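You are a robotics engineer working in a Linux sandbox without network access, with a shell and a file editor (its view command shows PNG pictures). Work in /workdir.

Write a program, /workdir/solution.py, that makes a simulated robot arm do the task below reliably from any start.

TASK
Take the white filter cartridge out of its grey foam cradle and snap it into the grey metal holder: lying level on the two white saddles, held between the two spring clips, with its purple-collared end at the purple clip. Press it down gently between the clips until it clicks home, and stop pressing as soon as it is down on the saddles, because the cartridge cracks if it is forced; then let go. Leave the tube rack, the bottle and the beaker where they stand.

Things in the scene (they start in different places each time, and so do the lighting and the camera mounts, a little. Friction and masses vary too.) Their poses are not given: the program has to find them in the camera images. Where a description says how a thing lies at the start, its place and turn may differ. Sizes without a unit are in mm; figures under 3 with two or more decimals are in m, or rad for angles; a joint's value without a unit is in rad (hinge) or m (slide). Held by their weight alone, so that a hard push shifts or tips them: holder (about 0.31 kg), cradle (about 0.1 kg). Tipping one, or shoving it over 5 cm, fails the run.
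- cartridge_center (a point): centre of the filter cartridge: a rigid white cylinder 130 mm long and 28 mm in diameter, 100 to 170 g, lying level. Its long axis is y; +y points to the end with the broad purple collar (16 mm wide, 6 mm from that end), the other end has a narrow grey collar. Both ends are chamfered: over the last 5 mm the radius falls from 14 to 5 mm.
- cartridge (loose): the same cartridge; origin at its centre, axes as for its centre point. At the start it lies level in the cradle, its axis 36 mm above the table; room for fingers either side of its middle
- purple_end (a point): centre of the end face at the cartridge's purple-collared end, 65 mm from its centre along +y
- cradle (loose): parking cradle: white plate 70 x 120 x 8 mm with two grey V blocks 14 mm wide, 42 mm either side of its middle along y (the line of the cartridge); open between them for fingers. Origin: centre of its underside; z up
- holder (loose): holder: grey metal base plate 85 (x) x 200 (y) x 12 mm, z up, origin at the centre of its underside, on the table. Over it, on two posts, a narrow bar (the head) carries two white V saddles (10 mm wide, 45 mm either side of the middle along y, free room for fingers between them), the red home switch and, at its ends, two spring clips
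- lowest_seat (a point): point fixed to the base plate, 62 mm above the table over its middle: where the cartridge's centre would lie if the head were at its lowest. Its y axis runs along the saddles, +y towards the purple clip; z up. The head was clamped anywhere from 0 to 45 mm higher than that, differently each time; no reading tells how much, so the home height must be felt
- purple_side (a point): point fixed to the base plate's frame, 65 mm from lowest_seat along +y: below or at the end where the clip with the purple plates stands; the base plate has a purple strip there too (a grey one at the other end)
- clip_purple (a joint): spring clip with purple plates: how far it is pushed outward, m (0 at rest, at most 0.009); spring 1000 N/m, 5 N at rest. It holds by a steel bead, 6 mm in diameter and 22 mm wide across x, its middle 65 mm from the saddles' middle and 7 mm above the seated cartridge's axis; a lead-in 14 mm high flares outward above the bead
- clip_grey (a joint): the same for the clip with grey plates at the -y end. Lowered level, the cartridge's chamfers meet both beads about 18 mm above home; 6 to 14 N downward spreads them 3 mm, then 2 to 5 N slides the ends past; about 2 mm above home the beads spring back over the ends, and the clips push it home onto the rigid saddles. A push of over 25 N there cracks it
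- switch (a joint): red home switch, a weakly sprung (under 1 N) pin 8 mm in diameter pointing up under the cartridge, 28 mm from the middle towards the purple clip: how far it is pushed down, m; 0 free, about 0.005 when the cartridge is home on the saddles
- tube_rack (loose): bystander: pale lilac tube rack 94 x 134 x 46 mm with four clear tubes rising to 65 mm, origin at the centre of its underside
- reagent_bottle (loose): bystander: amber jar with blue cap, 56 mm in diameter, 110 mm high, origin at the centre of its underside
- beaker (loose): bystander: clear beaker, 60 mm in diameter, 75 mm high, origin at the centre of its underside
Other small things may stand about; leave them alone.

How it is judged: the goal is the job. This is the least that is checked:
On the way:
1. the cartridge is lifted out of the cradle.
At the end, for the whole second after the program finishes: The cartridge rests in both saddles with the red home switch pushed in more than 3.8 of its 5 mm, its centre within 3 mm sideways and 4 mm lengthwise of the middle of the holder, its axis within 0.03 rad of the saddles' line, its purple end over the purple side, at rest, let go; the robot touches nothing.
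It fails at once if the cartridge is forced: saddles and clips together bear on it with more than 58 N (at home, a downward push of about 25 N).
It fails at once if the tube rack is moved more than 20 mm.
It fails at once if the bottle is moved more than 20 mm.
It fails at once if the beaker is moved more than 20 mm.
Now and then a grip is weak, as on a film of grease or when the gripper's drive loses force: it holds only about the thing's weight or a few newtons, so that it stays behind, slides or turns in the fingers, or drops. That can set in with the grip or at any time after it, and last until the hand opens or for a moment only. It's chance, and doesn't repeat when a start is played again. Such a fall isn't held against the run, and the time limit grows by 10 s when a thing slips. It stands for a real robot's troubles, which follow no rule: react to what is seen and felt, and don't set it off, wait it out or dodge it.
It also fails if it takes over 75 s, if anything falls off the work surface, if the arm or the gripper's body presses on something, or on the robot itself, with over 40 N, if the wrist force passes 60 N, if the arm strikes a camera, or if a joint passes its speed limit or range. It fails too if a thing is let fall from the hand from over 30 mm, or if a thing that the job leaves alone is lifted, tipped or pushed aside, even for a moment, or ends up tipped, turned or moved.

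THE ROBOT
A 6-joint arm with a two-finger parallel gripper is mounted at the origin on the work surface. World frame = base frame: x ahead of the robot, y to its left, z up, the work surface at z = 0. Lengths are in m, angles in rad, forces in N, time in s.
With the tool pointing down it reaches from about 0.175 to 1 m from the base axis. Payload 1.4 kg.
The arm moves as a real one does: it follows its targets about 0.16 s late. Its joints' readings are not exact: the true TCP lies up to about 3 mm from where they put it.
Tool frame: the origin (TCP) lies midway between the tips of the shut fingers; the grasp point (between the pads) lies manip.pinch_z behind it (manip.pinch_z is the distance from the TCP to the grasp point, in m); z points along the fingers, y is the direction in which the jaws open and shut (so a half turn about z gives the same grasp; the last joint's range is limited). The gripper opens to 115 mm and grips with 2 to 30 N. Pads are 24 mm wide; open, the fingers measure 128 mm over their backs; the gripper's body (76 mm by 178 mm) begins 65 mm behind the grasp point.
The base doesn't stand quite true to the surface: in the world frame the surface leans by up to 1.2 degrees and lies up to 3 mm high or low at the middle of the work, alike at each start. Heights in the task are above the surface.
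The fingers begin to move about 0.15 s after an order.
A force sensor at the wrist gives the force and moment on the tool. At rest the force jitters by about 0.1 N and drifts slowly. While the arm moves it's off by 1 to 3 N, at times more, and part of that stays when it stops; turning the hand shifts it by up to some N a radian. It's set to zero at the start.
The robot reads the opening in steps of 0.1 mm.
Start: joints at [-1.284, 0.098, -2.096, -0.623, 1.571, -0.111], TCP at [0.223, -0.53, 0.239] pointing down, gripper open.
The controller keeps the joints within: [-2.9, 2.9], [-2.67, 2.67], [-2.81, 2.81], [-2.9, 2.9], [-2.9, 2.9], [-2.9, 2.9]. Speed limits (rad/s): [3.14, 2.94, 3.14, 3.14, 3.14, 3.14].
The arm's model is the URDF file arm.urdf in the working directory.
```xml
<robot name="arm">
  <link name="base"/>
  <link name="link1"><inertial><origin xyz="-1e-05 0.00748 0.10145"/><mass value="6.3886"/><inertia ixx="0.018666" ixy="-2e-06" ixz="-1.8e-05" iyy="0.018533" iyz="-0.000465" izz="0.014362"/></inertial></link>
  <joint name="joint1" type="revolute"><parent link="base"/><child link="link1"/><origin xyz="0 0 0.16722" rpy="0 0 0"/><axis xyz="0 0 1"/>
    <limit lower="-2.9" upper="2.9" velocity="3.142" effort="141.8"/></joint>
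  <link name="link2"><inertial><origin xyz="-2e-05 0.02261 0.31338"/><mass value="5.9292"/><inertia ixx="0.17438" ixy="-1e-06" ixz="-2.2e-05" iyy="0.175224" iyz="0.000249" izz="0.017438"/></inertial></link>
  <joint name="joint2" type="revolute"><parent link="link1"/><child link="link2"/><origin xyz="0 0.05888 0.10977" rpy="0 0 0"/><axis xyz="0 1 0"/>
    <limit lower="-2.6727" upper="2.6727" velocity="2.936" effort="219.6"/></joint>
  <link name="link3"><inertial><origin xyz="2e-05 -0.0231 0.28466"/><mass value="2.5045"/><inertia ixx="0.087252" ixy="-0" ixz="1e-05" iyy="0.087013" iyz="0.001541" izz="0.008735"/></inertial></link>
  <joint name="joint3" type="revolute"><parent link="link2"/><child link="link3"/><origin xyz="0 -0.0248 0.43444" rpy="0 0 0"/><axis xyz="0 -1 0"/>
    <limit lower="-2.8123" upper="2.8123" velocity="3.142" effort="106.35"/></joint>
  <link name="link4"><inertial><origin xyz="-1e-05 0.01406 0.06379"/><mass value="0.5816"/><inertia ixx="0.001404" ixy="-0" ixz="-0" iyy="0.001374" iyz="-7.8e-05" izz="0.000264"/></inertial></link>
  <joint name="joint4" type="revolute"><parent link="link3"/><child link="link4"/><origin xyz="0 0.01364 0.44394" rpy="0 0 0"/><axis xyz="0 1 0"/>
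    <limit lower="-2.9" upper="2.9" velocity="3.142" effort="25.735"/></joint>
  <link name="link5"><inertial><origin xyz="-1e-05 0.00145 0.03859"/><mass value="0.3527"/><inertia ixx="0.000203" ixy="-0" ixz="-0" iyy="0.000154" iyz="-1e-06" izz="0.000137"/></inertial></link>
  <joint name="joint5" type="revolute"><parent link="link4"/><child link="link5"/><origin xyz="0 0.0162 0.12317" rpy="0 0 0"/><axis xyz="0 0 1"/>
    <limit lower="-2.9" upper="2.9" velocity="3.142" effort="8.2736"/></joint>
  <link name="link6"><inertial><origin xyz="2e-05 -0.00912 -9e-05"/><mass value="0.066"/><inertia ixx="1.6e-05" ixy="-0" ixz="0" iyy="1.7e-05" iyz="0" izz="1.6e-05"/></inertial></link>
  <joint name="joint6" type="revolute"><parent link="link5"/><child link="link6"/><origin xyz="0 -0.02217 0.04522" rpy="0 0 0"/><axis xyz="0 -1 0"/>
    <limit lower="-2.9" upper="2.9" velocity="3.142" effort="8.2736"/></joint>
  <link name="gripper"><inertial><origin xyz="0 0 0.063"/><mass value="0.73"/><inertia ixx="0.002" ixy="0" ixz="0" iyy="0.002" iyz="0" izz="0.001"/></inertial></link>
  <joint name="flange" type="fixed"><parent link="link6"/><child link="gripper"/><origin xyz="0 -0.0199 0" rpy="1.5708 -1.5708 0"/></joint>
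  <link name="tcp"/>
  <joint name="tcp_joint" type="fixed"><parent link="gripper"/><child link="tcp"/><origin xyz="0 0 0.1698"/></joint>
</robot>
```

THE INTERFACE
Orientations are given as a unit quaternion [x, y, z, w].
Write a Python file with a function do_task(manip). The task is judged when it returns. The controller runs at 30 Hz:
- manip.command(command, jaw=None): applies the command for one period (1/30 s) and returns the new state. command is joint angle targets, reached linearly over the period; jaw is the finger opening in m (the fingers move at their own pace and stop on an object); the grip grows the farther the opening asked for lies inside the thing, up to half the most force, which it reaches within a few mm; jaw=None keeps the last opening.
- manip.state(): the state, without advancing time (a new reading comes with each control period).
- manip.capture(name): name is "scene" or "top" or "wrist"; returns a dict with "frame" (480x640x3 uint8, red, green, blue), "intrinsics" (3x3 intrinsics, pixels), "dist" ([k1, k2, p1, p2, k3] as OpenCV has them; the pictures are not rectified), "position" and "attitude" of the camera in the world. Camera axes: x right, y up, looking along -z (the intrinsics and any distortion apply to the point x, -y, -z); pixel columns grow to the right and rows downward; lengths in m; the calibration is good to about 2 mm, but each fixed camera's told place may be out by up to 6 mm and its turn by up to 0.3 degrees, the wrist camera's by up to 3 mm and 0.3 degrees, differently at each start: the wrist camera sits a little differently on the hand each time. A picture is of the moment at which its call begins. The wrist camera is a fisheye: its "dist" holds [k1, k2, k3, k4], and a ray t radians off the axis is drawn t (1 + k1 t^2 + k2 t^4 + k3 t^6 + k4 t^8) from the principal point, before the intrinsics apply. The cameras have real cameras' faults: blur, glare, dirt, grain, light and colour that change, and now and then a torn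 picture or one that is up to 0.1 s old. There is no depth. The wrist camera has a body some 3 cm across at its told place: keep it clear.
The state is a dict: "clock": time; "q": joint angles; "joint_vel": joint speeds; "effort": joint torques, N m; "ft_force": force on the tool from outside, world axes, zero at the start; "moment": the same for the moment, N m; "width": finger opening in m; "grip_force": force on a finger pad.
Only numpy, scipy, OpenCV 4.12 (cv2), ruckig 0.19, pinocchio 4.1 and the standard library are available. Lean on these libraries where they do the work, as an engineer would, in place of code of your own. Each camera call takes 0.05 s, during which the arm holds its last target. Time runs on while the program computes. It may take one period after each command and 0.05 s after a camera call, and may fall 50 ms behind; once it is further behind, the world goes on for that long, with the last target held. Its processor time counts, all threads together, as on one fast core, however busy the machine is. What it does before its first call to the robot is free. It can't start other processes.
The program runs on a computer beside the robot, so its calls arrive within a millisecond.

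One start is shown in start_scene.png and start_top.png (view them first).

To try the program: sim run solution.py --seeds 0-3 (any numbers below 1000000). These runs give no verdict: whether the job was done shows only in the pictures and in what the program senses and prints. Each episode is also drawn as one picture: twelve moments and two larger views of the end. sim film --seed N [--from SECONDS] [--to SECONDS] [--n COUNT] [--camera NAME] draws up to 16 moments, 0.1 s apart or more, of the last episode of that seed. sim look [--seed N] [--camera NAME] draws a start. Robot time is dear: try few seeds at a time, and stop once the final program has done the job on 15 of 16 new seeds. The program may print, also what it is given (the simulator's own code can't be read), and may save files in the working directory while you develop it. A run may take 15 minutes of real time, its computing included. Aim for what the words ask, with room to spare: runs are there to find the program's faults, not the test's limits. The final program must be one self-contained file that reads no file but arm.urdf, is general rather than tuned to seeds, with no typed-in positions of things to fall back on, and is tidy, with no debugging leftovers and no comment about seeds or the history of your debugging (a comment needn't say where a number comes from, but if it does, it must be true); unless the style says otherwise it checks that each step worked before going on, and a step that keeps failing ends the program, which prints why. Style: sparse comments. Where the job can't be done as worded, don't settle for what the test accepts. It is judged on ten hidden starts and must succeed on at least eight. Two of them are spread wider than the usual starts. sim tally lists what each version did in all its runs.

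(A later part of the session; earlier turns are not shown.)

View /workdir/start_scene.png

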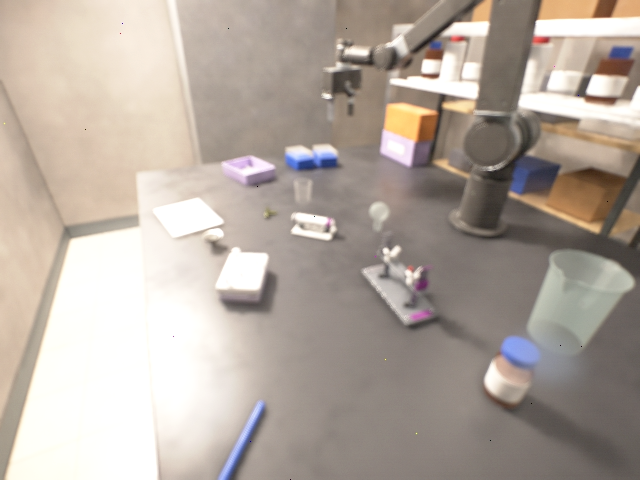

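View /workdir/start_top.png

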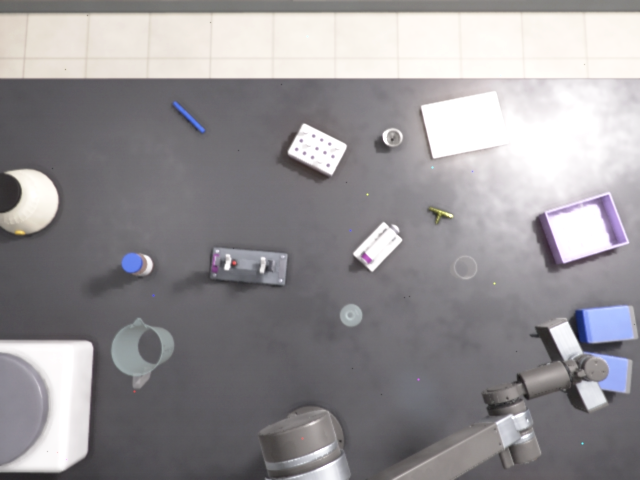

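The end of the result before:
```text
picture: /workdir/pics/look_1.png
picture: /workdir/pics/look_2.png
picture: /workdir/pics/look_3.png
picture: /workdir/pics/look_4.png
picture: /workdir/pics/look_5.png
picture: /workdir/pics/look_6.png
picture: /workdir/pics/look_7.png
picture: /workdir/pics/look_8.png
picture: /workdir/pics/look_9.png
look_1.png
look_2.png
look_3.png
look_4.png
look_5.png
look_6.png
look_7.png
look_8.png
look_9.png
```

```bash
cd /workdir; cat > /tmp/m.py <<'E'
import cv2,sys,numpy as np
def mont(files,out,c=3,s=1):
    im=[cv2.imread(f) if isinstance(f,str) else f for f in files]
    h,w=im[0].shape[:2]
    im=[cv2.resize(i,(int(w*s),int(h*s)),interpolation=cv2.INTER_CUBIC) for i in im]
    while len(im)%c: im.append(im[0]*0)
    cv2.imwrite(out,np.vstack([np.hstack(im[i:i+c]) for i in range(0,len(im),c)]))
if __name__=='__main__': mont(sys.argv[4:],sys.argv[1],int(sys.argv[2]),float(sys.argv[3]))
E
python3 /tmp/m.py /tmp/a.png 3 1 pics/look_?.png
```

View /tmp/a.png

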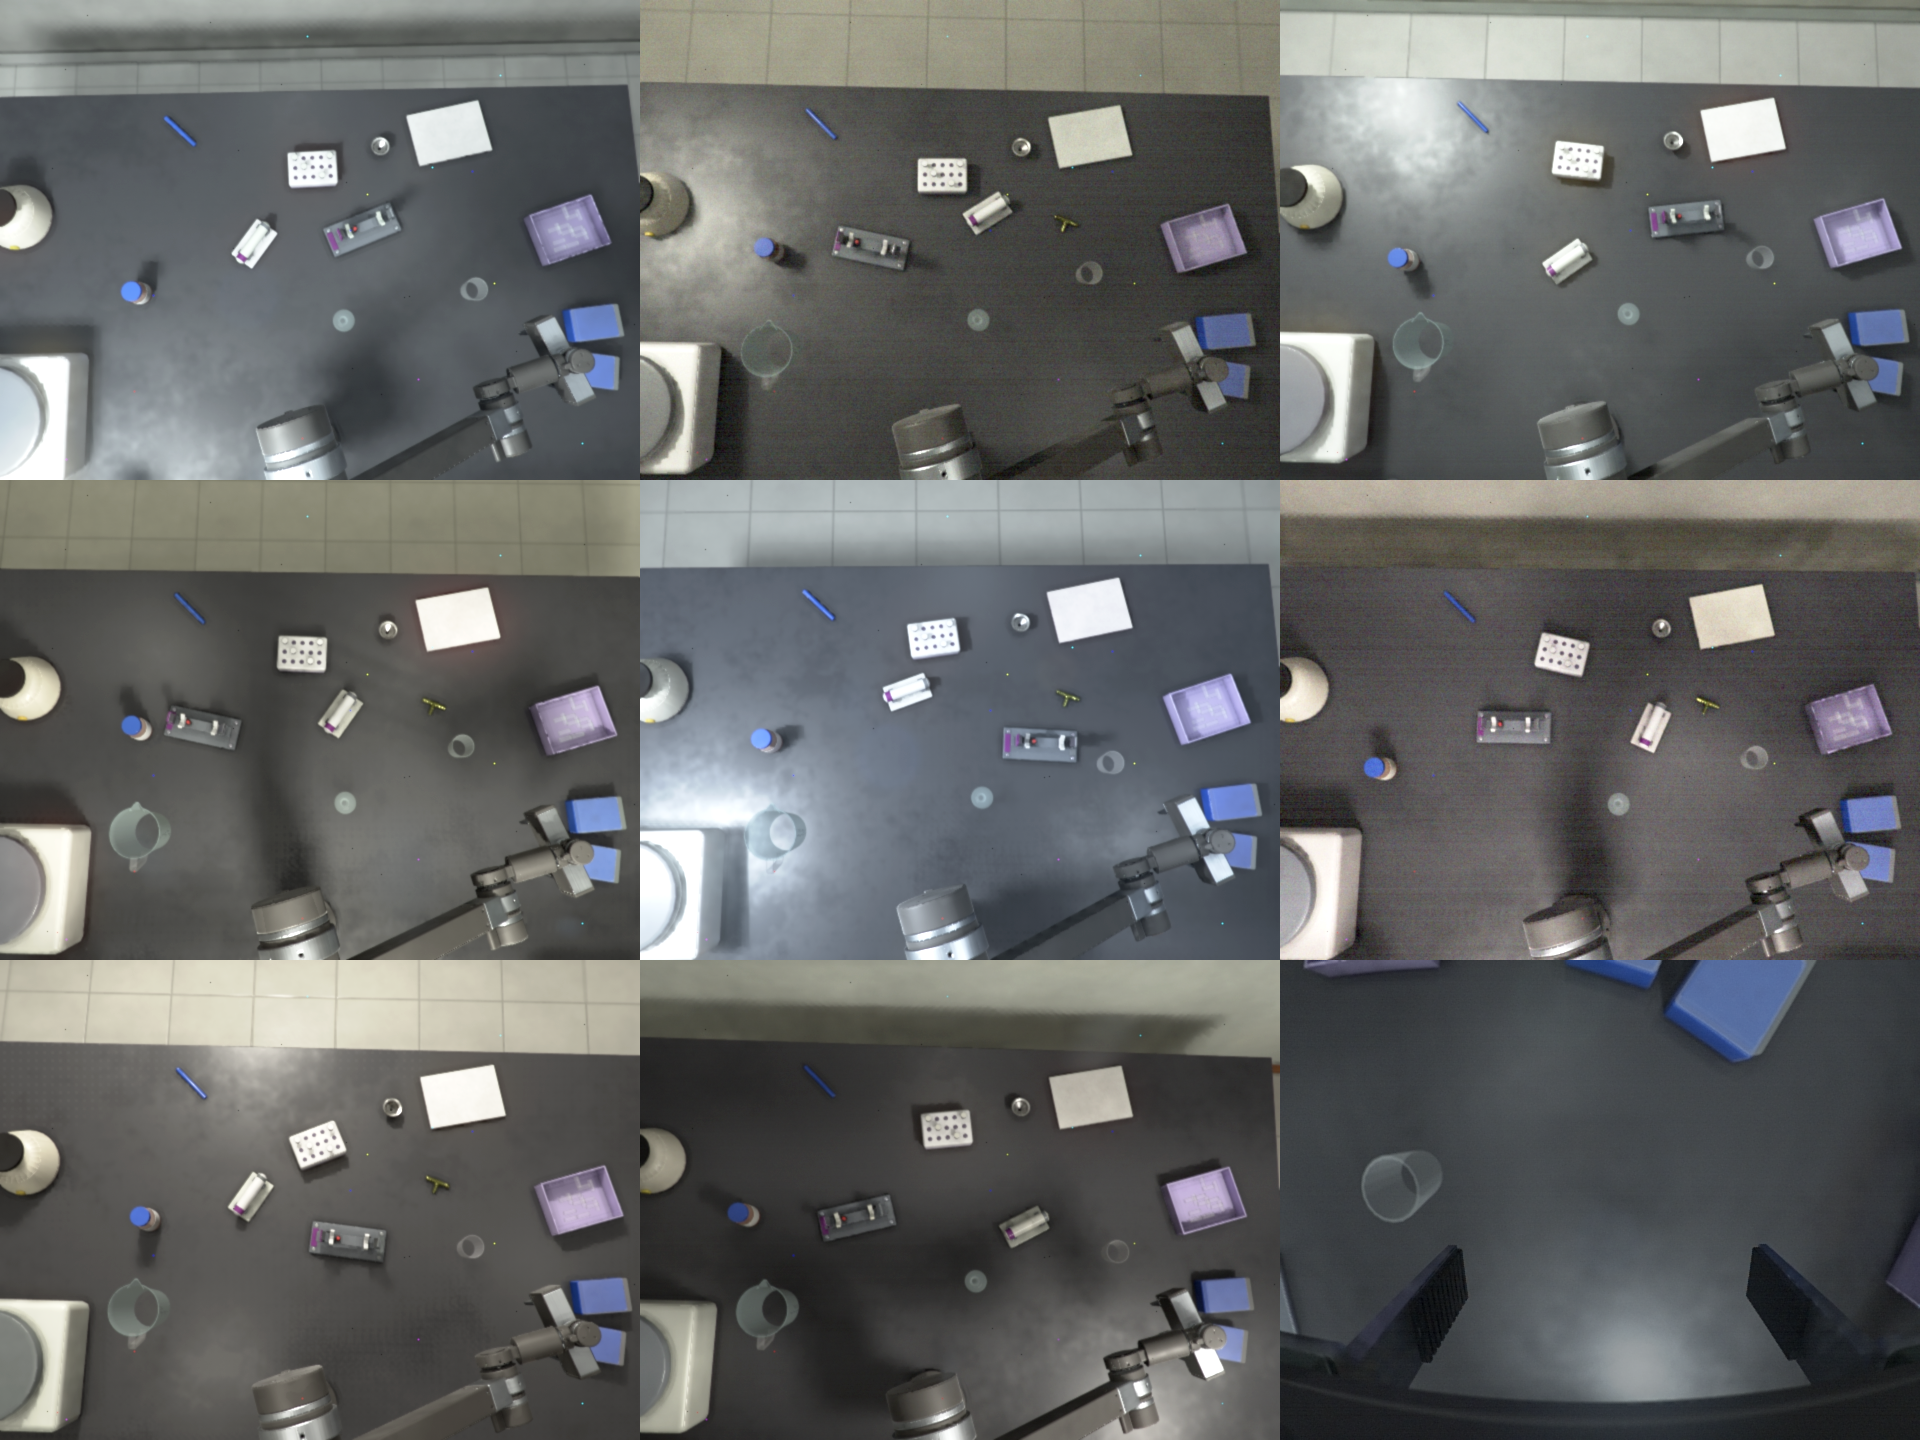

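```bash
cd /workdir; mkdir -p dev data; cat > dev/p0.py <<'E'
import numpy as np, pickle, time, os
def do_task(manip):
    print([a for a in dir(manip) if not a.startswith('_')], manip.pinch_z)
    print(manip.state())
    d={}
    for n in ('scene','top','wrist'):
        c=manip.capture(n); d[n]=c
        print(n,{k:v for k,v in c.items() if k!='frame'})
    d['s']=manip.state()
    pickle.dump(d,open('data/p0_%d.pk'%(time.time()*10),'wb'))
E
time sim run dev/p0.py --seeds 1; ls data pics
```

```text
seed 1: ran (1.45 s)
  peaks (forces smoothed over 0.04 s; joint_speed as a share of its limit): {'wrist_N': 0.02, 'joint_speed': 0.0}
  printed:
    ['Unreachable', 'capture', 'command', 'pinch_z', 'state'] 0.0115
    {'clock': 0.0, 'q': array([-1.28438964,  0.09792258, -2.09572609, -0.62241649,  1.5708076 ,
           -0.11139749]), 'joint_vel': array([-0.00060822,  0.00030076, -0.00191079, -0.00022042,  0.0027787 ,
            0.00191332]), 'effort': array([-2.91976446e-01, -2.07648132e+01,  1.53592064e+01, -2.29467936e+00,
           -6.77095788e-03,  4.69757419e-03]), 'ft_force': array([0., 0., 0.]), 'moment': array([0.01249475, 0.00832935, 0.00470816]), 'grip_force': 0.0, 'width': 0.11506000000000001}
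    scene {'intrinsics': array([[332.17777778,   0.        , 319.5       ],
           [  0.        , 332.17777778, 239.5       ],
           [  0.        ,   0.        ,   1.        ]]), 'dist': array([ 0.001 , -0.0002,  0.    ,  0.    ,  0.    ]), 'position': array([0.88924152, 0.58548235, 0.50130172]), 'attitude': array([0.11940684, 0.45610163, 0.85491489, 0.21641128])}
    top {'intrinsics': array([[606.        ,   0.        , 311.15333333],
           [  0.        , 605.32      , 223.03333333],
           [  0.        ,   0.        ,   1.        ]]), 'dist': array([0., 0., 0., 0., 0.]), 'position': array([ 0.28080663, -0.04278245,  1.64942629]), 'attitude': array([-0.07076879,  0.0568136 ,  0.71180611, -0.69648838])}
    wrist {'intrinsics': array([[419.3,   0. , 319.5],
           [  0. , 419. , 239.5],
           [  0. ,   0. ,   1. ]]), 'dist': array([-0.012,  0.   ,  0.   ,  0.   ]), 'position': array([ 0.25527485, -0.59108169,  0.38894354]), 'attitude': array([ 0.02541456, -0.1265186 ,  0.97209626, -0.19589793])}
1 run
data:
p0_17992162366.pk

pics:
look_1.png
look_2.png
look_3.png
look_4.png
look_5.png
look_6.png
look_7.png
look_8.png
look_9.png

real	0m13.311s
user	0m0.069s
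sys	0m0.028s
```

```bash
cd /workdir; cat > /tmp/t.py <<'E'
import pickle,glob,numpy as np,pinocchio as pin
from scipy.spatial.transform import Rotation as R
np.set_printoptions(precision=4,suppress=True)
d=pickle.load(open(glob.glob('data/p0*')[0],'rb'))
m=pin.buildModelFromUrdf('arm.urdf');da=m.createData()
pin.framesForwardKinematics(m,da,d['s']['q']);T=da.oMf[m.getFrameId('tcp')]
print(T)
c=d['wrist'];Rc=R.from_quat(c['attitude']).as_matrix()@np.diag([1,-1,-1])
print(T.rotation.T@(c['position']-T.translation));print(T.rotation.T@Rc)
c=d['top'];Rc=R.from_quat(c['attitude']).as_matrix()@np.diag([1,-1,-1])
for u in [(362,230),(255,243),(200,250),(410,260),(313,168),(135,292),(343,320),(474,290),(320,90)]:
    r=Rc@np.linalg.inv(c['intrinsics'])@[*u,1];print(u,c['position']+r*(0.03-c['position'][2])/r[2])
E
python3 /tmp/t.py
```

```text
  R =
      0.3874    -0.921912 -0.000108905
   -0.921912      -0.3874  0.000401237
-0.000412094 -5.50385e-05           -1
  p = 0.222731 -0.53002 0.238443

[ 0.0688 -0.0064 -0.1505]
[[-0.0001 -0.9668 -0.2555]
 [ 1.     -0.0001 -0.0001]
 [ 0.0001 -0.2555  0.9668]]
(362, 230) [ 0.5545 -0.1509  0.03  ]
(255, 243) [0.5256 0.1394 0.03  ]
(200, 250) [0.5099 0.2886 0.03  ]
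(410, 260) [ 0.47   -0.2763  0.03  ]
(313, 168) [ 0.7316 -0.0218  0.03  ]
(135, 292) [0.4003 0.4619 0.03  ]
(343, 320) [ 0.3148 -0.0925  0.03  ]
(474, 290) [ 0.3863 -0.4413  0.03  ]
(320, 90) [ 0.9594 -0.0463  0.03  ]
```

```bash
cd /workdir; cat > dev/p1.py <<'E'
import numpy as np, pickle, time, os, pinocchio as pin
from scipy.spatial.transform import Rotation as R
m=pin.buildModelFromUrdf('arm.urdf');da=m.createData();F=m.getFrameId('tcp')
def fk(q):
    pin.framesForwardKinematics(m,da,q);return da.oMf[F].copy()
def down(yaw): 
    c,s=np.cos(yaw),np.sin(yaw);return np.array([[c,s,0],[s,-c,0],[0,0,-1.]])
def ik(p,yaw,q):
    q=q.copy();q[0]=np.arctan2(p[1],p[0]);q[5]=q[0]-yaw;T=pin.SE3(down(yaw),np.array(p,float))
    for i in range(50):
        e=pin.log6(fk(q).actInv(T)).vector
        q+=np.linalg.solve(pin.computeFrameJacobian(m,da,q,F),e)*.7
    return q
def do_task(manip):
    q=manip.state()['q'];out=[]
    def go(p,yaw,T=1.2,jaw=None):
        nonlocal q
        g=ik(p,yaw,q);T=max(T,abs(g-q).max()*1.0);n=int(T*30)
        for i in range(1,n+1):
            s=i/n;s=s**3*(10-15*s+6*s*s);manip.command(q+(g-q)*s,jaw)
        q=g
        for i in range(14):manip.command(q)
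        c=manip.capture('wrist');c['s']=manip.state();c['cmd']=q;out.append(c);print(c['s']['ft_force'].round(2),(c['s']['q']-q).round(4))
    H=np.array([.5545,-.151]);C=np.array([.5256,.1394]);a=np.radians(111);b=np.radians(142)
    u=lambda a:np.array([np.cos(a),np.sin(a)])
    go([*(H-.0*u(a-np.pi)),.24],a-np.pi)
    go([*(H-.0*u(a)),.16],a-np.pi)
    go([*(H-.03*u(a-np.pi/2)),.16],a-np.pi/2)
    go([*(H+.05*u(a-np.pi/2)),.16],a-np.pi/2)
    go([*(H-.03*u(a)),.16],a)
    go([*(H),.14],a)
    go([*(H),.22],a)
    go([*(C),.22],b)
    go([*(C),.12],b)
    go([*(C),.07],b)
    pickle.dump(out,open('data/p1.pk','wb'))
E
time sim run dev/p1.py --seeds 1; python3 -c "
import pickle,cv2,sys;sys.path.insert(0,'/tmp');from m import *
o=pickle.load(open('data/p1.pk','rb'));im=[c['frame'][...,::-1].copy() for c in o]
mont(im[:6],'/tmp/a.png',3);mont(im[6:],'/tmp/b.png',2,1.5)"
```

View /tmp/a.png

View /tmp/b.png

```text
seed 1: ran (19.3 s)
  peaks (forces smoothed over 0.04 s; joint_speed as a share of its limit): {'wrist_N': 1.57, 'joint_speed': 0.59}
  printed:
    [0.12 0.   0.46] [-0.0016 -0.0002  0.0003 -0.0001  0.0001 -0.    ]
    [-0.23  0.4   0.22] [-0.     -0.0006  0.0001  0.     -0.      0.    ]
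    [0.34 1.63 0.35] [ 0.0001  0.0001  0.0001 -0.     -0.      0.    ]
    [0.42 1.27 0.03] [-0.0002 -0.0004 -0.0002 -0.     -0.      0.    ]
    [-0.85  1.72  0.08] [ 0.0002  0.0001  0.0001  0.0002 -0.      0.    ]
    [-0.56  1.64  0.08] [-0.0002 -0.0001  0.0001 -0.     -0.      0.    ]
    [-0.85  1.91  0.47] [ 0.      0.0006 -0.0001 -0.     -0.      0.    ]
    [-1.34  1.24 -0.02] [-0.0012 -0.0001  0.0001  0.0001  0.0002  0.    ]
    [-1.59  1.17 -0.15] [ 0.     -0.001   0.0001 -0.     -0.      0.    ]
    [-1.31  1.53  0.2 ] [ 0.     -0.0005  0.0001  0.     -0.      0.    ]
seed 1 drawn, picture: /workdir/pics/film_2_1.png
1 run

real	1m23.003s
user	0m0.078s
sys	0m0.022s
```

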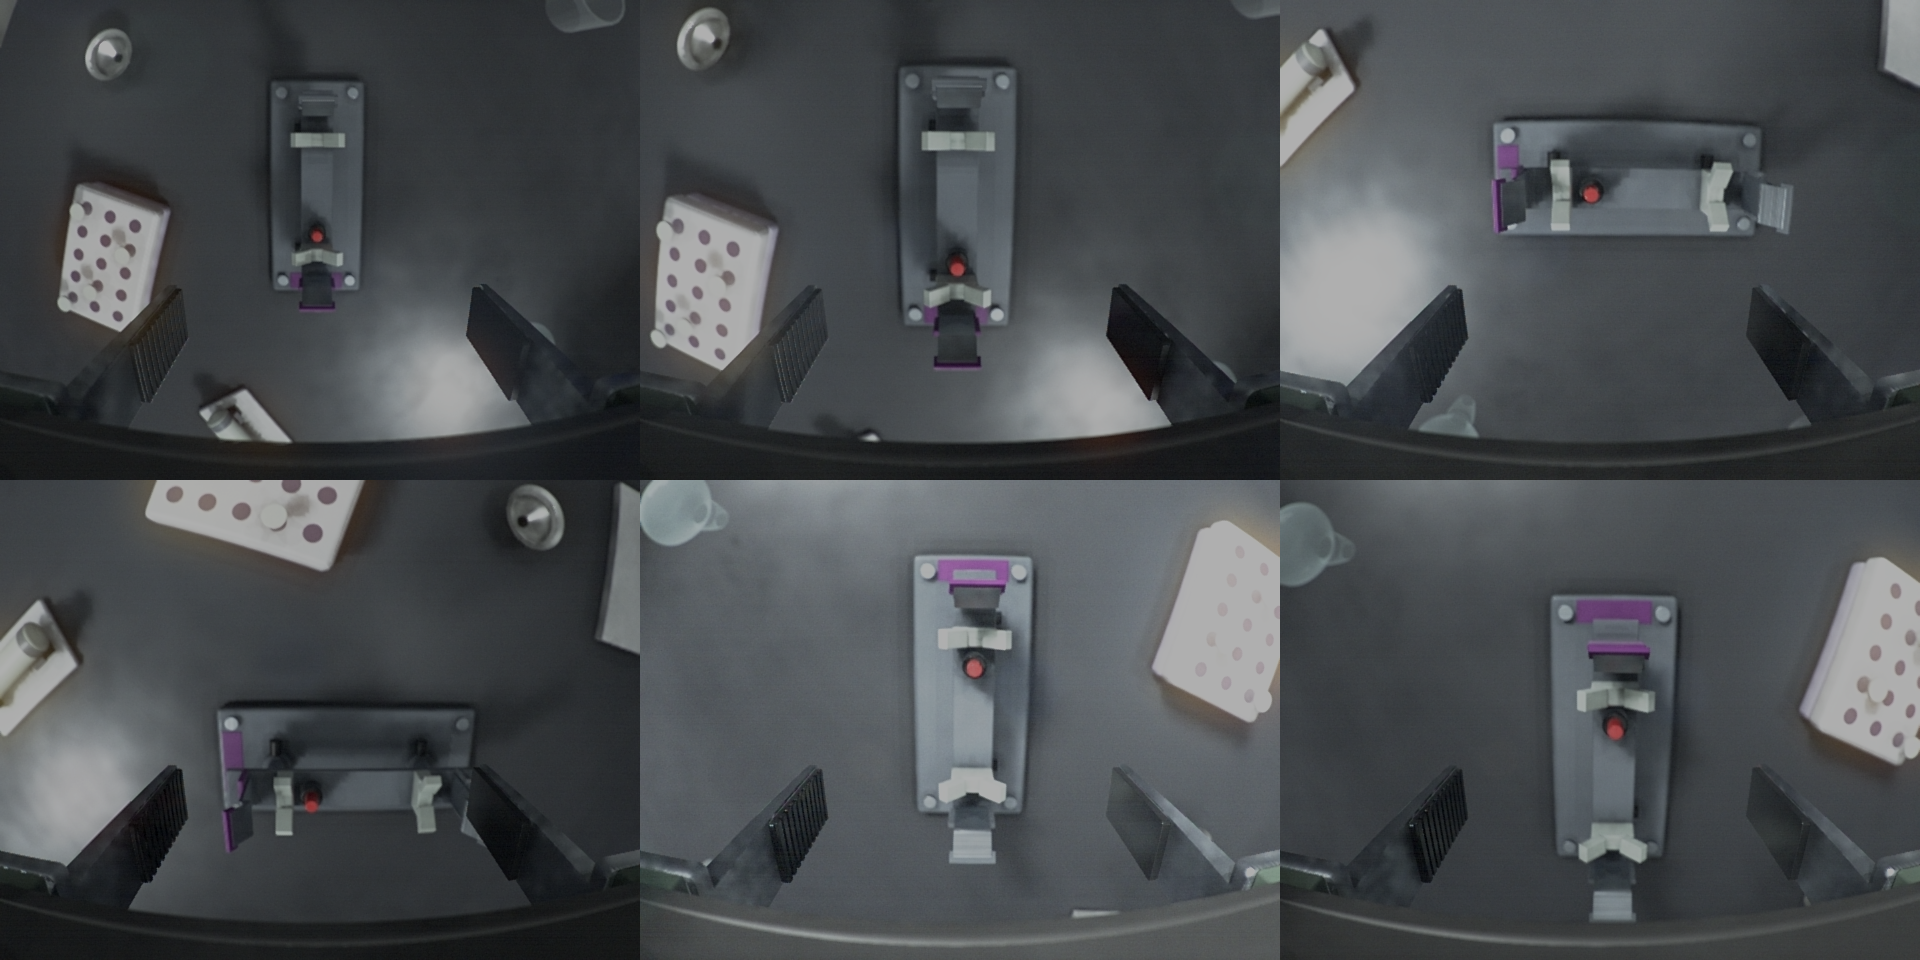

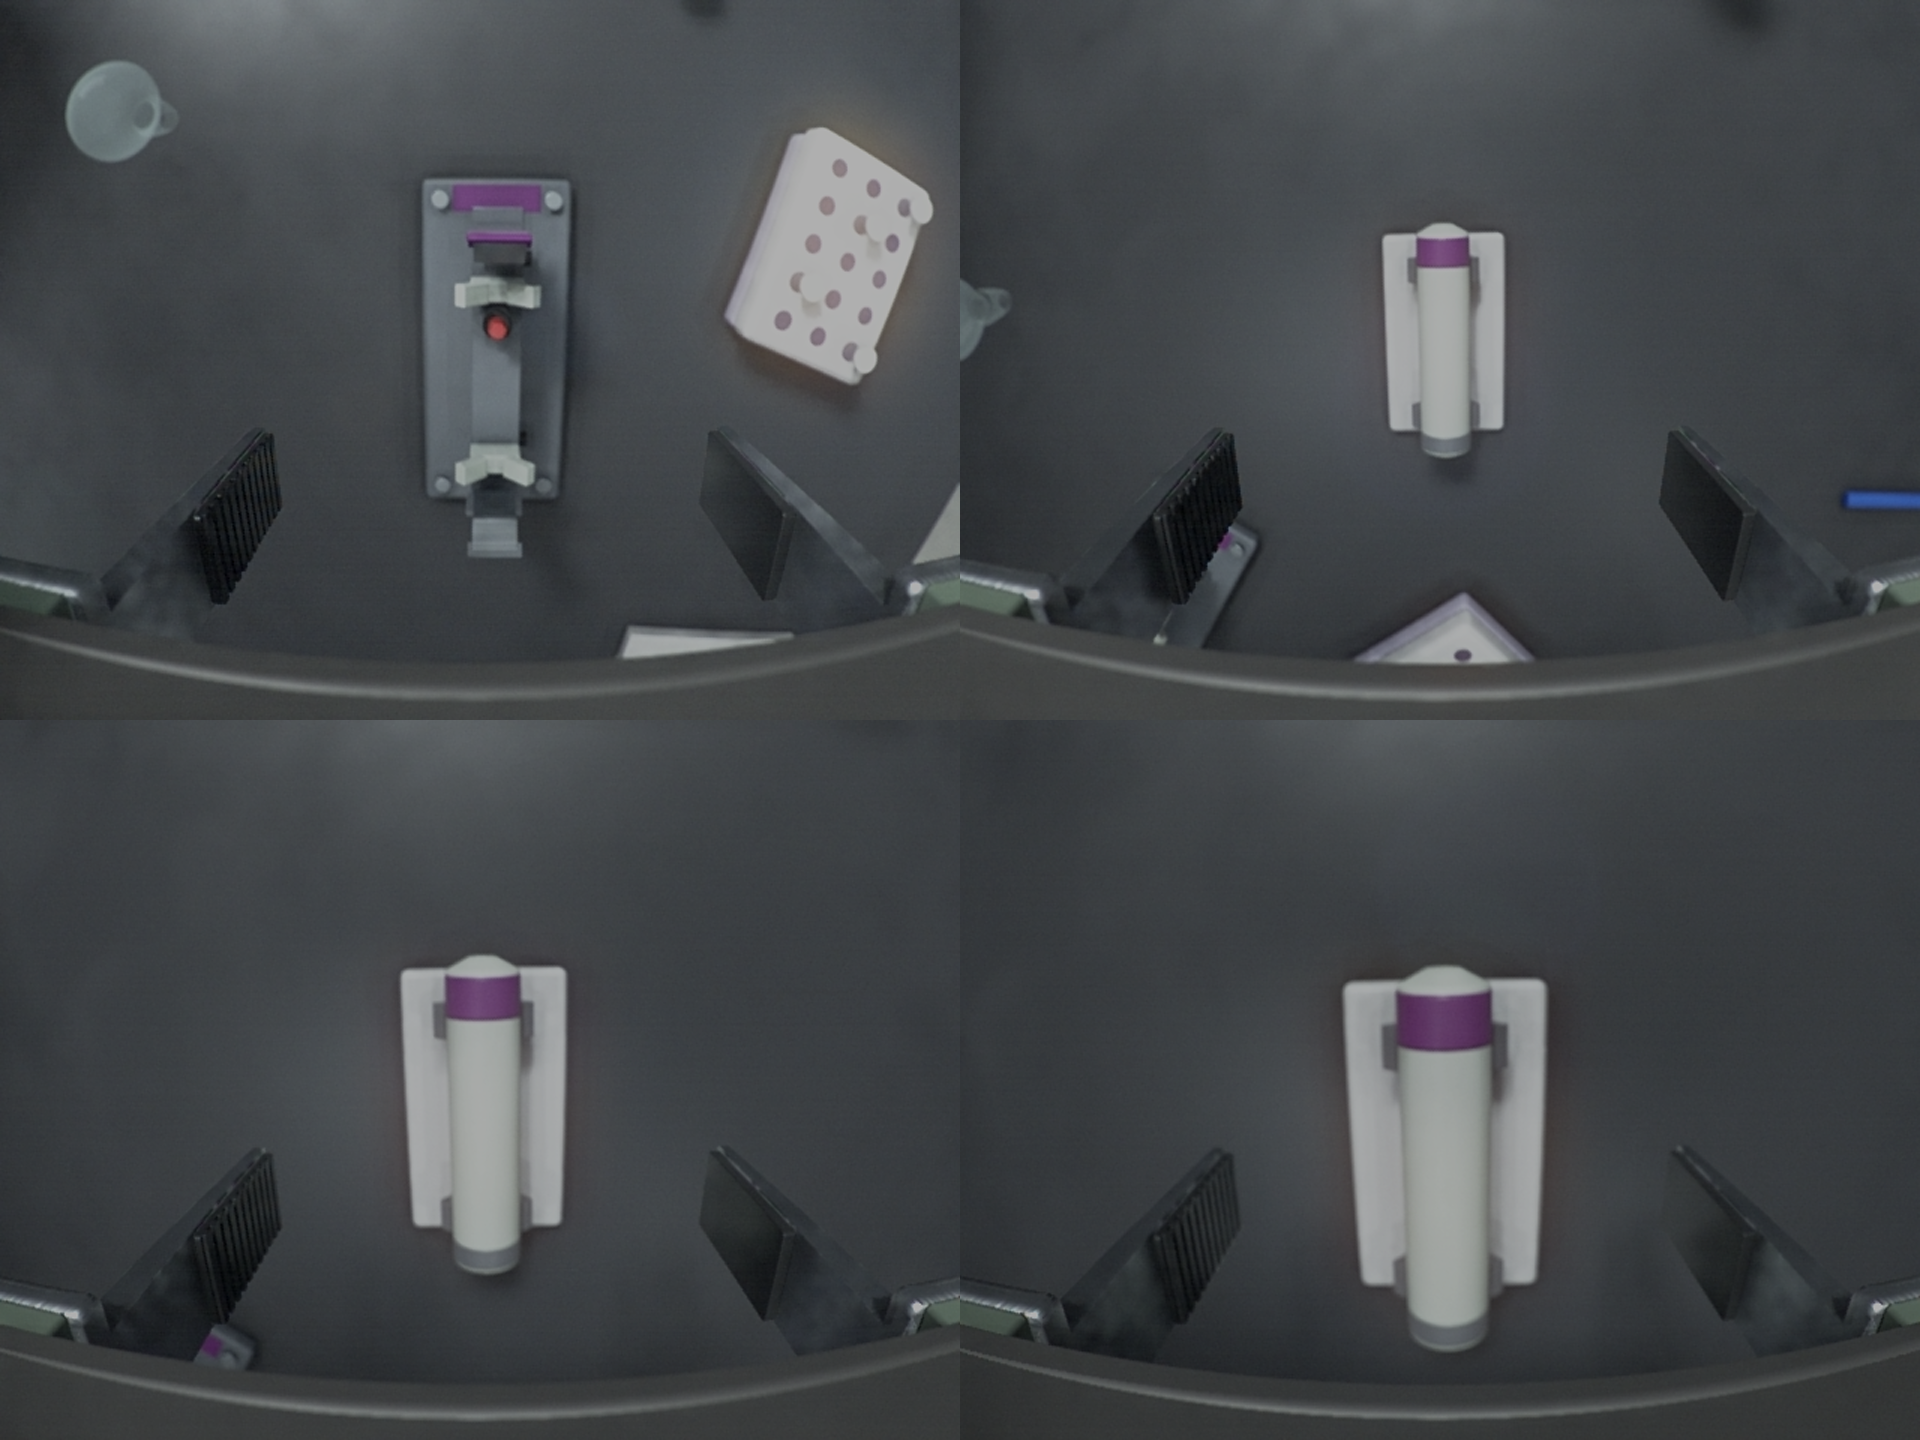

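```bash
cd /workdir; python3 -c "
import pickle,cv2,sys;sys.path.insert(0,'/tmp');from m import *
o=pickle.load(open('data/p1.pk','rb'));im=[c['frame'][...,::-1].copy() for c in o]
z=lambda i,x,y,w,h:cv2.convertScaleAbs(im[i][y:y+h,x:x+w],alpha=1.3)
mont([z(1,240,50,160,340),z(4,255,60,160,340),z(5,255,105,160,340)],'/tmp/a.png',3,4)
mont([z(2,200,105,330,140),z(3,200,215,330,140)],'/tmp/b.png',1,5)
"
```

View /tmp/a.png

View /tmp/b.png

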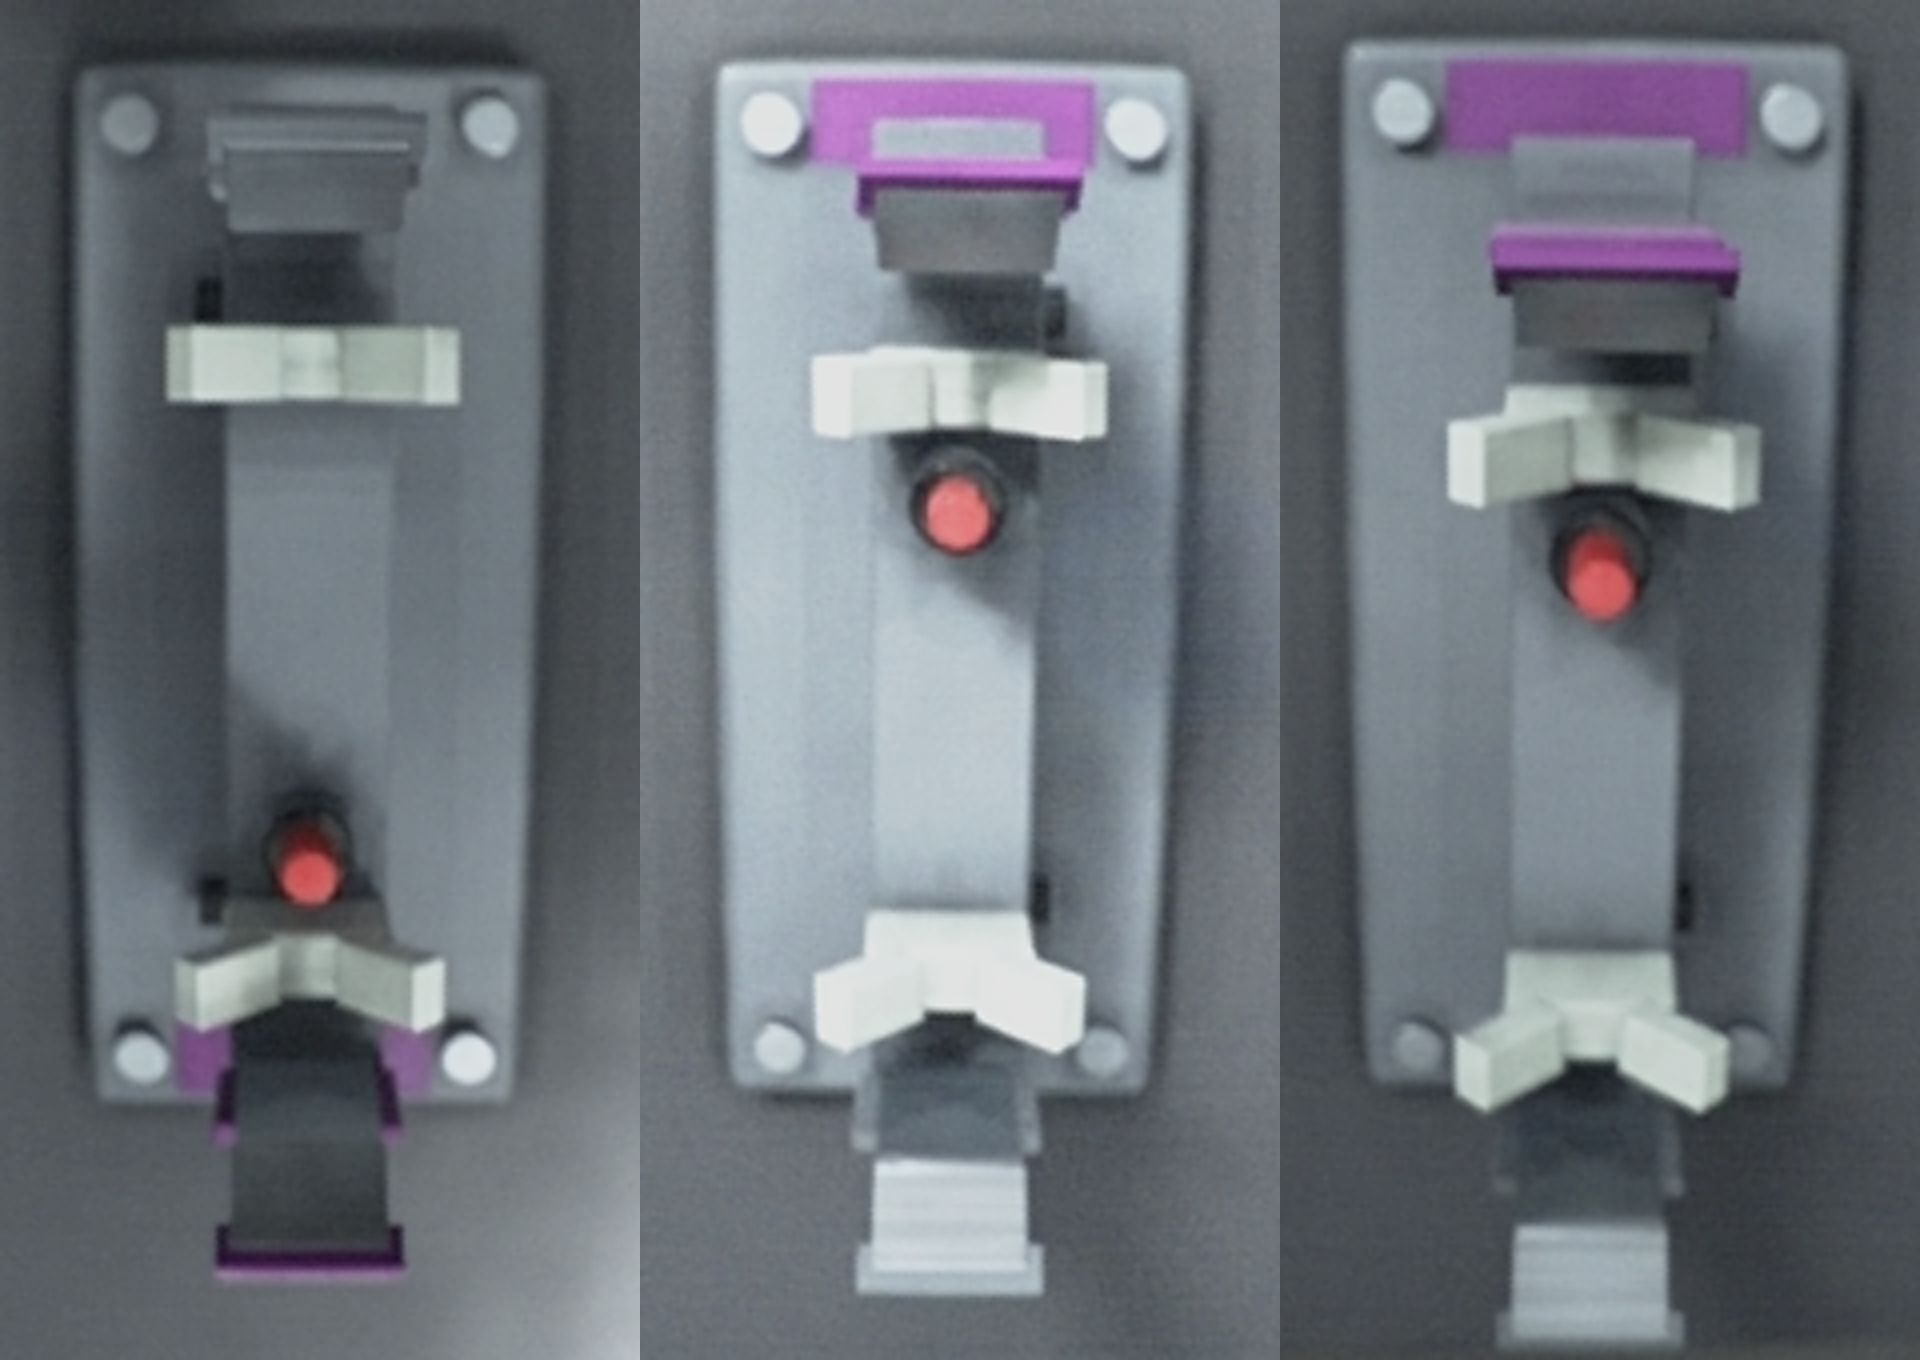

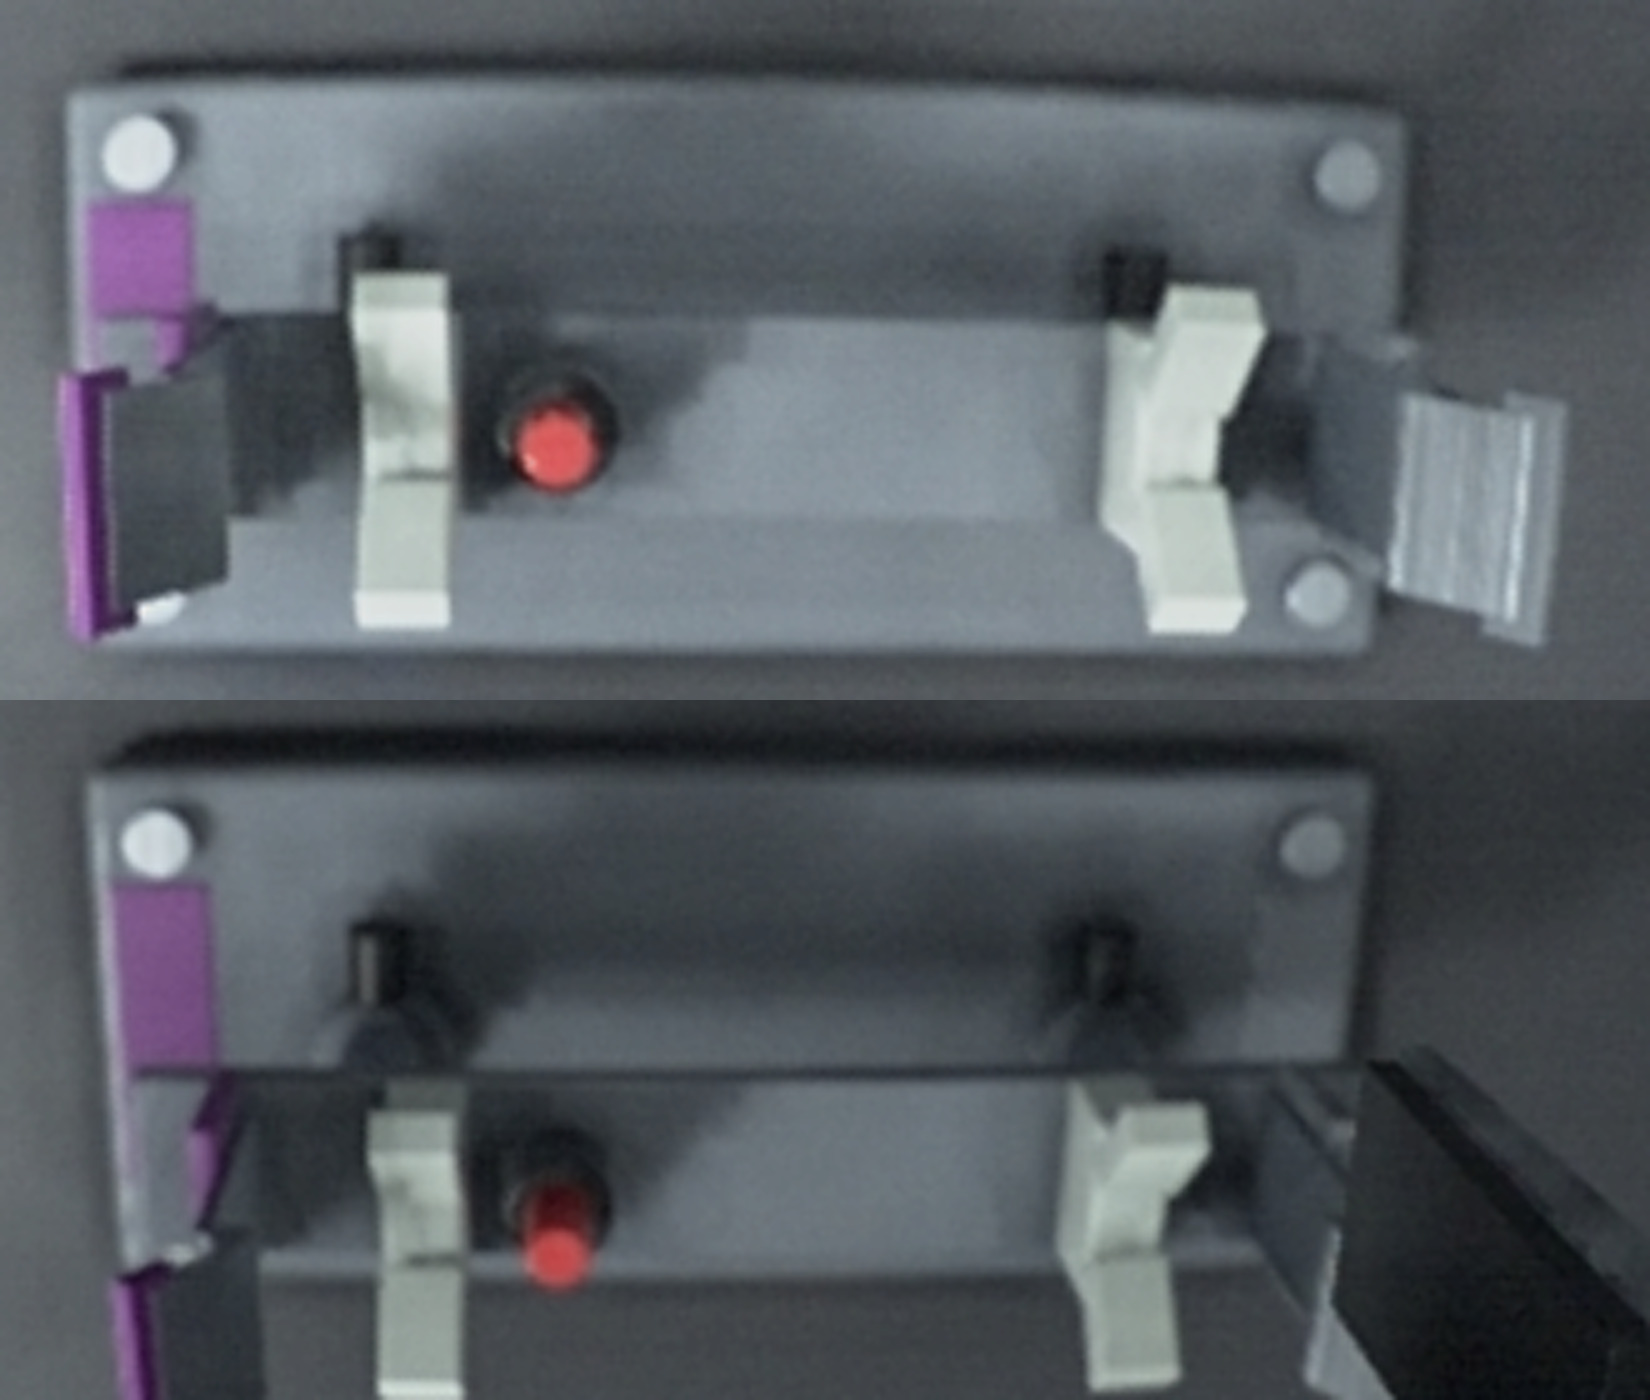

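```bash
cd /workdir; cat > dev/ba.py <<'E'
import pickle,numpy as np,cv2,sys
sys.path.insert(0,'dev');from p1 import fk
from scipy.spatial.transform import Rotation as R
from scipy.optimize import least_squares
np.set_printoptions(precision=2,suppress=True)
o=pickle.load(open('data/p1.pk','rb'))
# name, sx, sy
D={4:((255,60,640,0,4),[('b',-1,1,772,123),('b',1,1,1136,129),('b',-1,-1,779,1049),('b',1,-1,1103,1052),('p',0,1,959,517),('so',-1,1,812,78),('so',1,1,1095,84),('si',-1,1,810,163),('si',1,1,1095,168),
('t',-1,50,812,356),('t',-1,40,813,432),('t',1,50,1107,362),('t',1,40,1106,437),('r',-1,40,847,437),('r',1,40,1080,440),('t',-1,-40,815,975),('t',-1,-50,817,1032),('r',-1,-50,845,1053),('r',1,-50,1055,1055),('t',1,-50,1083,1035),('t',1,-40,1084,978),('k',-1,-40,868,911),('k',1,-40,1029,913),('c',-1,1,857,175),('c',1,1,1083,178)]),
5:((255,105,1280,0,4),[('b',-1,1,1402,112),('b',1,1,1790,117),('b',-1,-1,1417,1048),('b',1,-1,1745,1050),('p',0,1,1601,588),('so',-1,1,1447,60),('so',1,1,1747,66),('si',-1,1,1447,152),('si',1,1,1746,157),('t',-1,50,1449,424),('t',-1,40,1450,494),('r',-1,40,1482,507),('r',1,40,1732,511),('t',1,40,1759,499),('t',1,50,1759,429),('t',-1,-40,1455,1040),('t',-1,-50,1458,1093),('r',-1,-50,1487,1113),('r',1,-50,1703,1114),('t',1,-50,1728,1094),('t',1,-40,1729,1042),('k',-1,-40,1508,951),('k',1,-40,1671,953),('c',-1,1,1492,250),('c',1,1,1738,255),('v',-1,40,1570,480),('v',1,40,1638,482)]),
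1:((240,50,0,0,4),[('b',1,-1,129,123),('b',-1,-1,490,125),('b',1,1,141,1057),('b',-1,1,468,1057),('p',0,1,310,876),('t',1,-50,167,327),('t',1,-40,168,401),('t',-1,-50,459,328),('t',-1,-40,459,403),('t',1,40,177,962),('t',1,50,180,1015),('r',1,50,201,1032),('r',-1,50,420,1032),('t',-1,50,443,1015),('t',-1,40,443,960),('c',1,1,217,1274),('c',-1,1,403,1274),('v',1,50,280,998),('v',-1,50,336,998)]),
2:((200,105,0,0,5),[('b',1,1,139,153),('b',1,-1,1347,177),('b',-1,-1,1316,594),('p',0,1,555,452),('t',1,50,358,273),('t',1,40,445,273),('t',-1,50,358,625),('t',-1,40,449,626),('t',1,-40,1170,287),('t',1,-50,1255,290),('t',-1,-40,1150,632),('t',-1,-50,1240,632),('so',1,1,89,203),('si',1,1,192,203),('c',1,1,78,375),('c',-1,1,90,638),('k',1,-40,1108,325),('k',-1,-40,1102,520)]),
3:((200,215,0,700,5),[('b',1,1,156,843),('b',1,-1,1311,848),('p',0,1,556,1258),('so',1,1,112,883),('si',1,1,208,885)])}
names='bx by bz sx so si tx tz rx rz kx kz cx cy cz vx vz h'.split()
g0=np.array([33,90,14,25,97,83,19,-5,16,-2,12,-28,13,75,25,4,-15,80.])
def pt(n,a,b,g):
    g=dict(zip(names,g));h=g['h']
    return {'b':[a*g['bx'],b*g['by'],g['bz']],'p':[0,28,h-9],'so':[a*g['sx'],g['so'],12.3],'si':[a*g['sx'],g['si'],12.3],'t':[a*g['tx'],b,h+g['tz']],'r':[a*g['rx'],b,h+g['rz']],'k':[a*g['kx'],b,h+g['kz']],'v':[a*g['vx'],b,h+g['vz']],'c':[a*g['cx'],g['cy'],h+g['cz']]}[n]
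def res(x):
    Rh=R.from_euler('ZYX',x[3:6],degrees=True).as_matrix();out=[]
    for v,((x0,y0,px,py,s),L) in D.items():
        c=o[v];Rc=R.from_quat(c['attitude']).as_matrix()@np.diag([1,-1,-1]);T=fk(c['s']['q'])
        pc=c['position']*1000+T.rotation@x[6:9];Rc=Rc@R.from_rotvec(np.radians(x[9:12])).as_matrix()
        P=np.array([pt(*l[:3],x[12:]) for l in L])@Rh.T+x[:3]
        u=cv2.fisheye.projectPoints(((P-pc)@Rc)[None],np.zeros(3),np.zeros(3),c['intrinsics'],c['dist'])[0][0]
        m=np.array([[x0+(l[3]-px+.5)/s-.5,y0+(l[4]-py+.5)/s-.5] for l in L]);out.append((u-m).ravel())
    return np.concatenate(out+[x[6:9]/2*.3,x[9:12]/.2*.3])
r=least_squares(res,np.r_[554,-151,0,21,0,0,np.zeros(6),g0],loss='soft_l1',f_scale=.5)
print(r.x[:12],dict(zip(names,r.x[12:].round(1))),r.fun.std());print(r.fun)
print(np.sqrt(np.diag(np.linalg.inv(r.jac.T@r.jac)))*.3)
for c in o:
    T=fk(c['s']['q']);print(T.rotation.T@(c['position']-T.translation)*1000)
E
python3 dev/ba.py
```

```text
[ 566.83 -166.48   -2.76   20.78   -0.84    0.7     0.45    2.15    0.06
    0.11    0.22   -0.16] {'bx': np.float64(32.0), 'by': np.float64(88.0), 'bz': np.float64(14.5), 'sx': np.float64(24.9), 'so': np.float64(96.3), 'si': np.float64(81.0), 'tx': np.float64(19.8), 'tz': np.float64(-7.9), 'rx': np.float64(15.6), 'rz': np.float64(-2.7), 'kx': np.float64(12.8), 'kz': np.float64(-33.7), 'cx': np.float64(12.9), 'cy': np.float64(74.0), 'cz': np.float64(23.5), 'vx': np.float64(4.4), 'vz': np.float64(-17.1), 'h': np.float64(93.4)} 0.5045715519414998
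[-0.21  0.39 -0.19  0.15  0.08 -0.04 -0.33 -0.1   0.03  0.23  0.09  0.48
 -0.1  -0.03  0.45  0.26 -0.31 -0.03  0.65  0.41  0.39 -0.29  0.12 -0.11
 -0.07 -0.61 -0.85 -0.58 -0.31 -0.58  0.68  0.19  0.36  1.01 -0.07 -0.28
  0.29 -0.37 -0.44  0.78  0.11 -0.    0.38  0.15 -0.34  0.    0.21 -1.96
 -0.2  -1.82  0.15 -0.35  0.17 -0.33  0.14 -0.03  0.09  0.04  0.47 -0.27
 -0.16  0.25  0.19 -0.24 -0.21  0.02  0.02 -0.27 -0.04 -0.82 -0.18  0.92
 -0.46  0.26 -0.29 -0.1   0.07  0.48  0.82 -1.2   0.25 -0.85 -0.23 -0.05
 -0.74  0.04 -0.78  0.06 -0.61  0.06  0.14 -0.96  0.25 -0.01  0.12 -0.24
  0.51  1.52  0.56  1.1  -0.06  0.52 -0.49  0.19 -0.03  0.04 -0.01  0.23
 -0.12  0.07 -0.14  0.12 -0.03  0.24  0.08 -0.05 -0.17 -0.31  0.09  0.18
 -0.16 -0.37 -0.78 -1.29 -1.17  1.21  0.2   0.47 -0.71  0.5  -0.06  1.26
  0.48 -0.71 -0.26 -1.2   0.7  -1.27 -0.07 -0.2   0.31 -0.19  0.29  0.14
 -0.03 -0.06  0.64  0.3   0.52 -0.12 -0.56  0.18  0.45  0.06  0.52  0.46
  0.12  0.3   0.14  0.08 -0.09  0.24  0.01 -0.19 -1.67 -0.06 -0.03  0.07
 -0.02 -0.5  -0.63  0.27 -0.64  0.06  0.46 -0.19 -0.46  1.37  0.33  0.11
  0.25 -0.39  0.35 -0.02 -0.43  0.18  0.04 -0.09  0.07  0.32  0.01  0.16
  0.33 -0.24]
[0.06 0.06 2.07 0.07 0.04 0.05 0.26 0.2  2.   0.06 0.05 0.07 0.08 0.15
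 0.56 0.08 0.17 0.14 0.04 0.32 0.08 0.33 0.1  0.38 0.08 0.22 0.63 0.1
 0.44 0.54]
[  68.84   -6.36 -150.53]
[  68.85   -6.37 -150.68]
[  68.86   -6.39 -150.5 ]
[  68.79   -6.33 -150.61]
[  68.86   -6.32 -150.52]
[  68.83   -6.35 -150.54]
[  68.83   -6.35 -150.41]
[  68.82   -6.36 -150.55]
[  68.84   -6.35 -150.59]
[  68.81   -6.34 -150.64]
```

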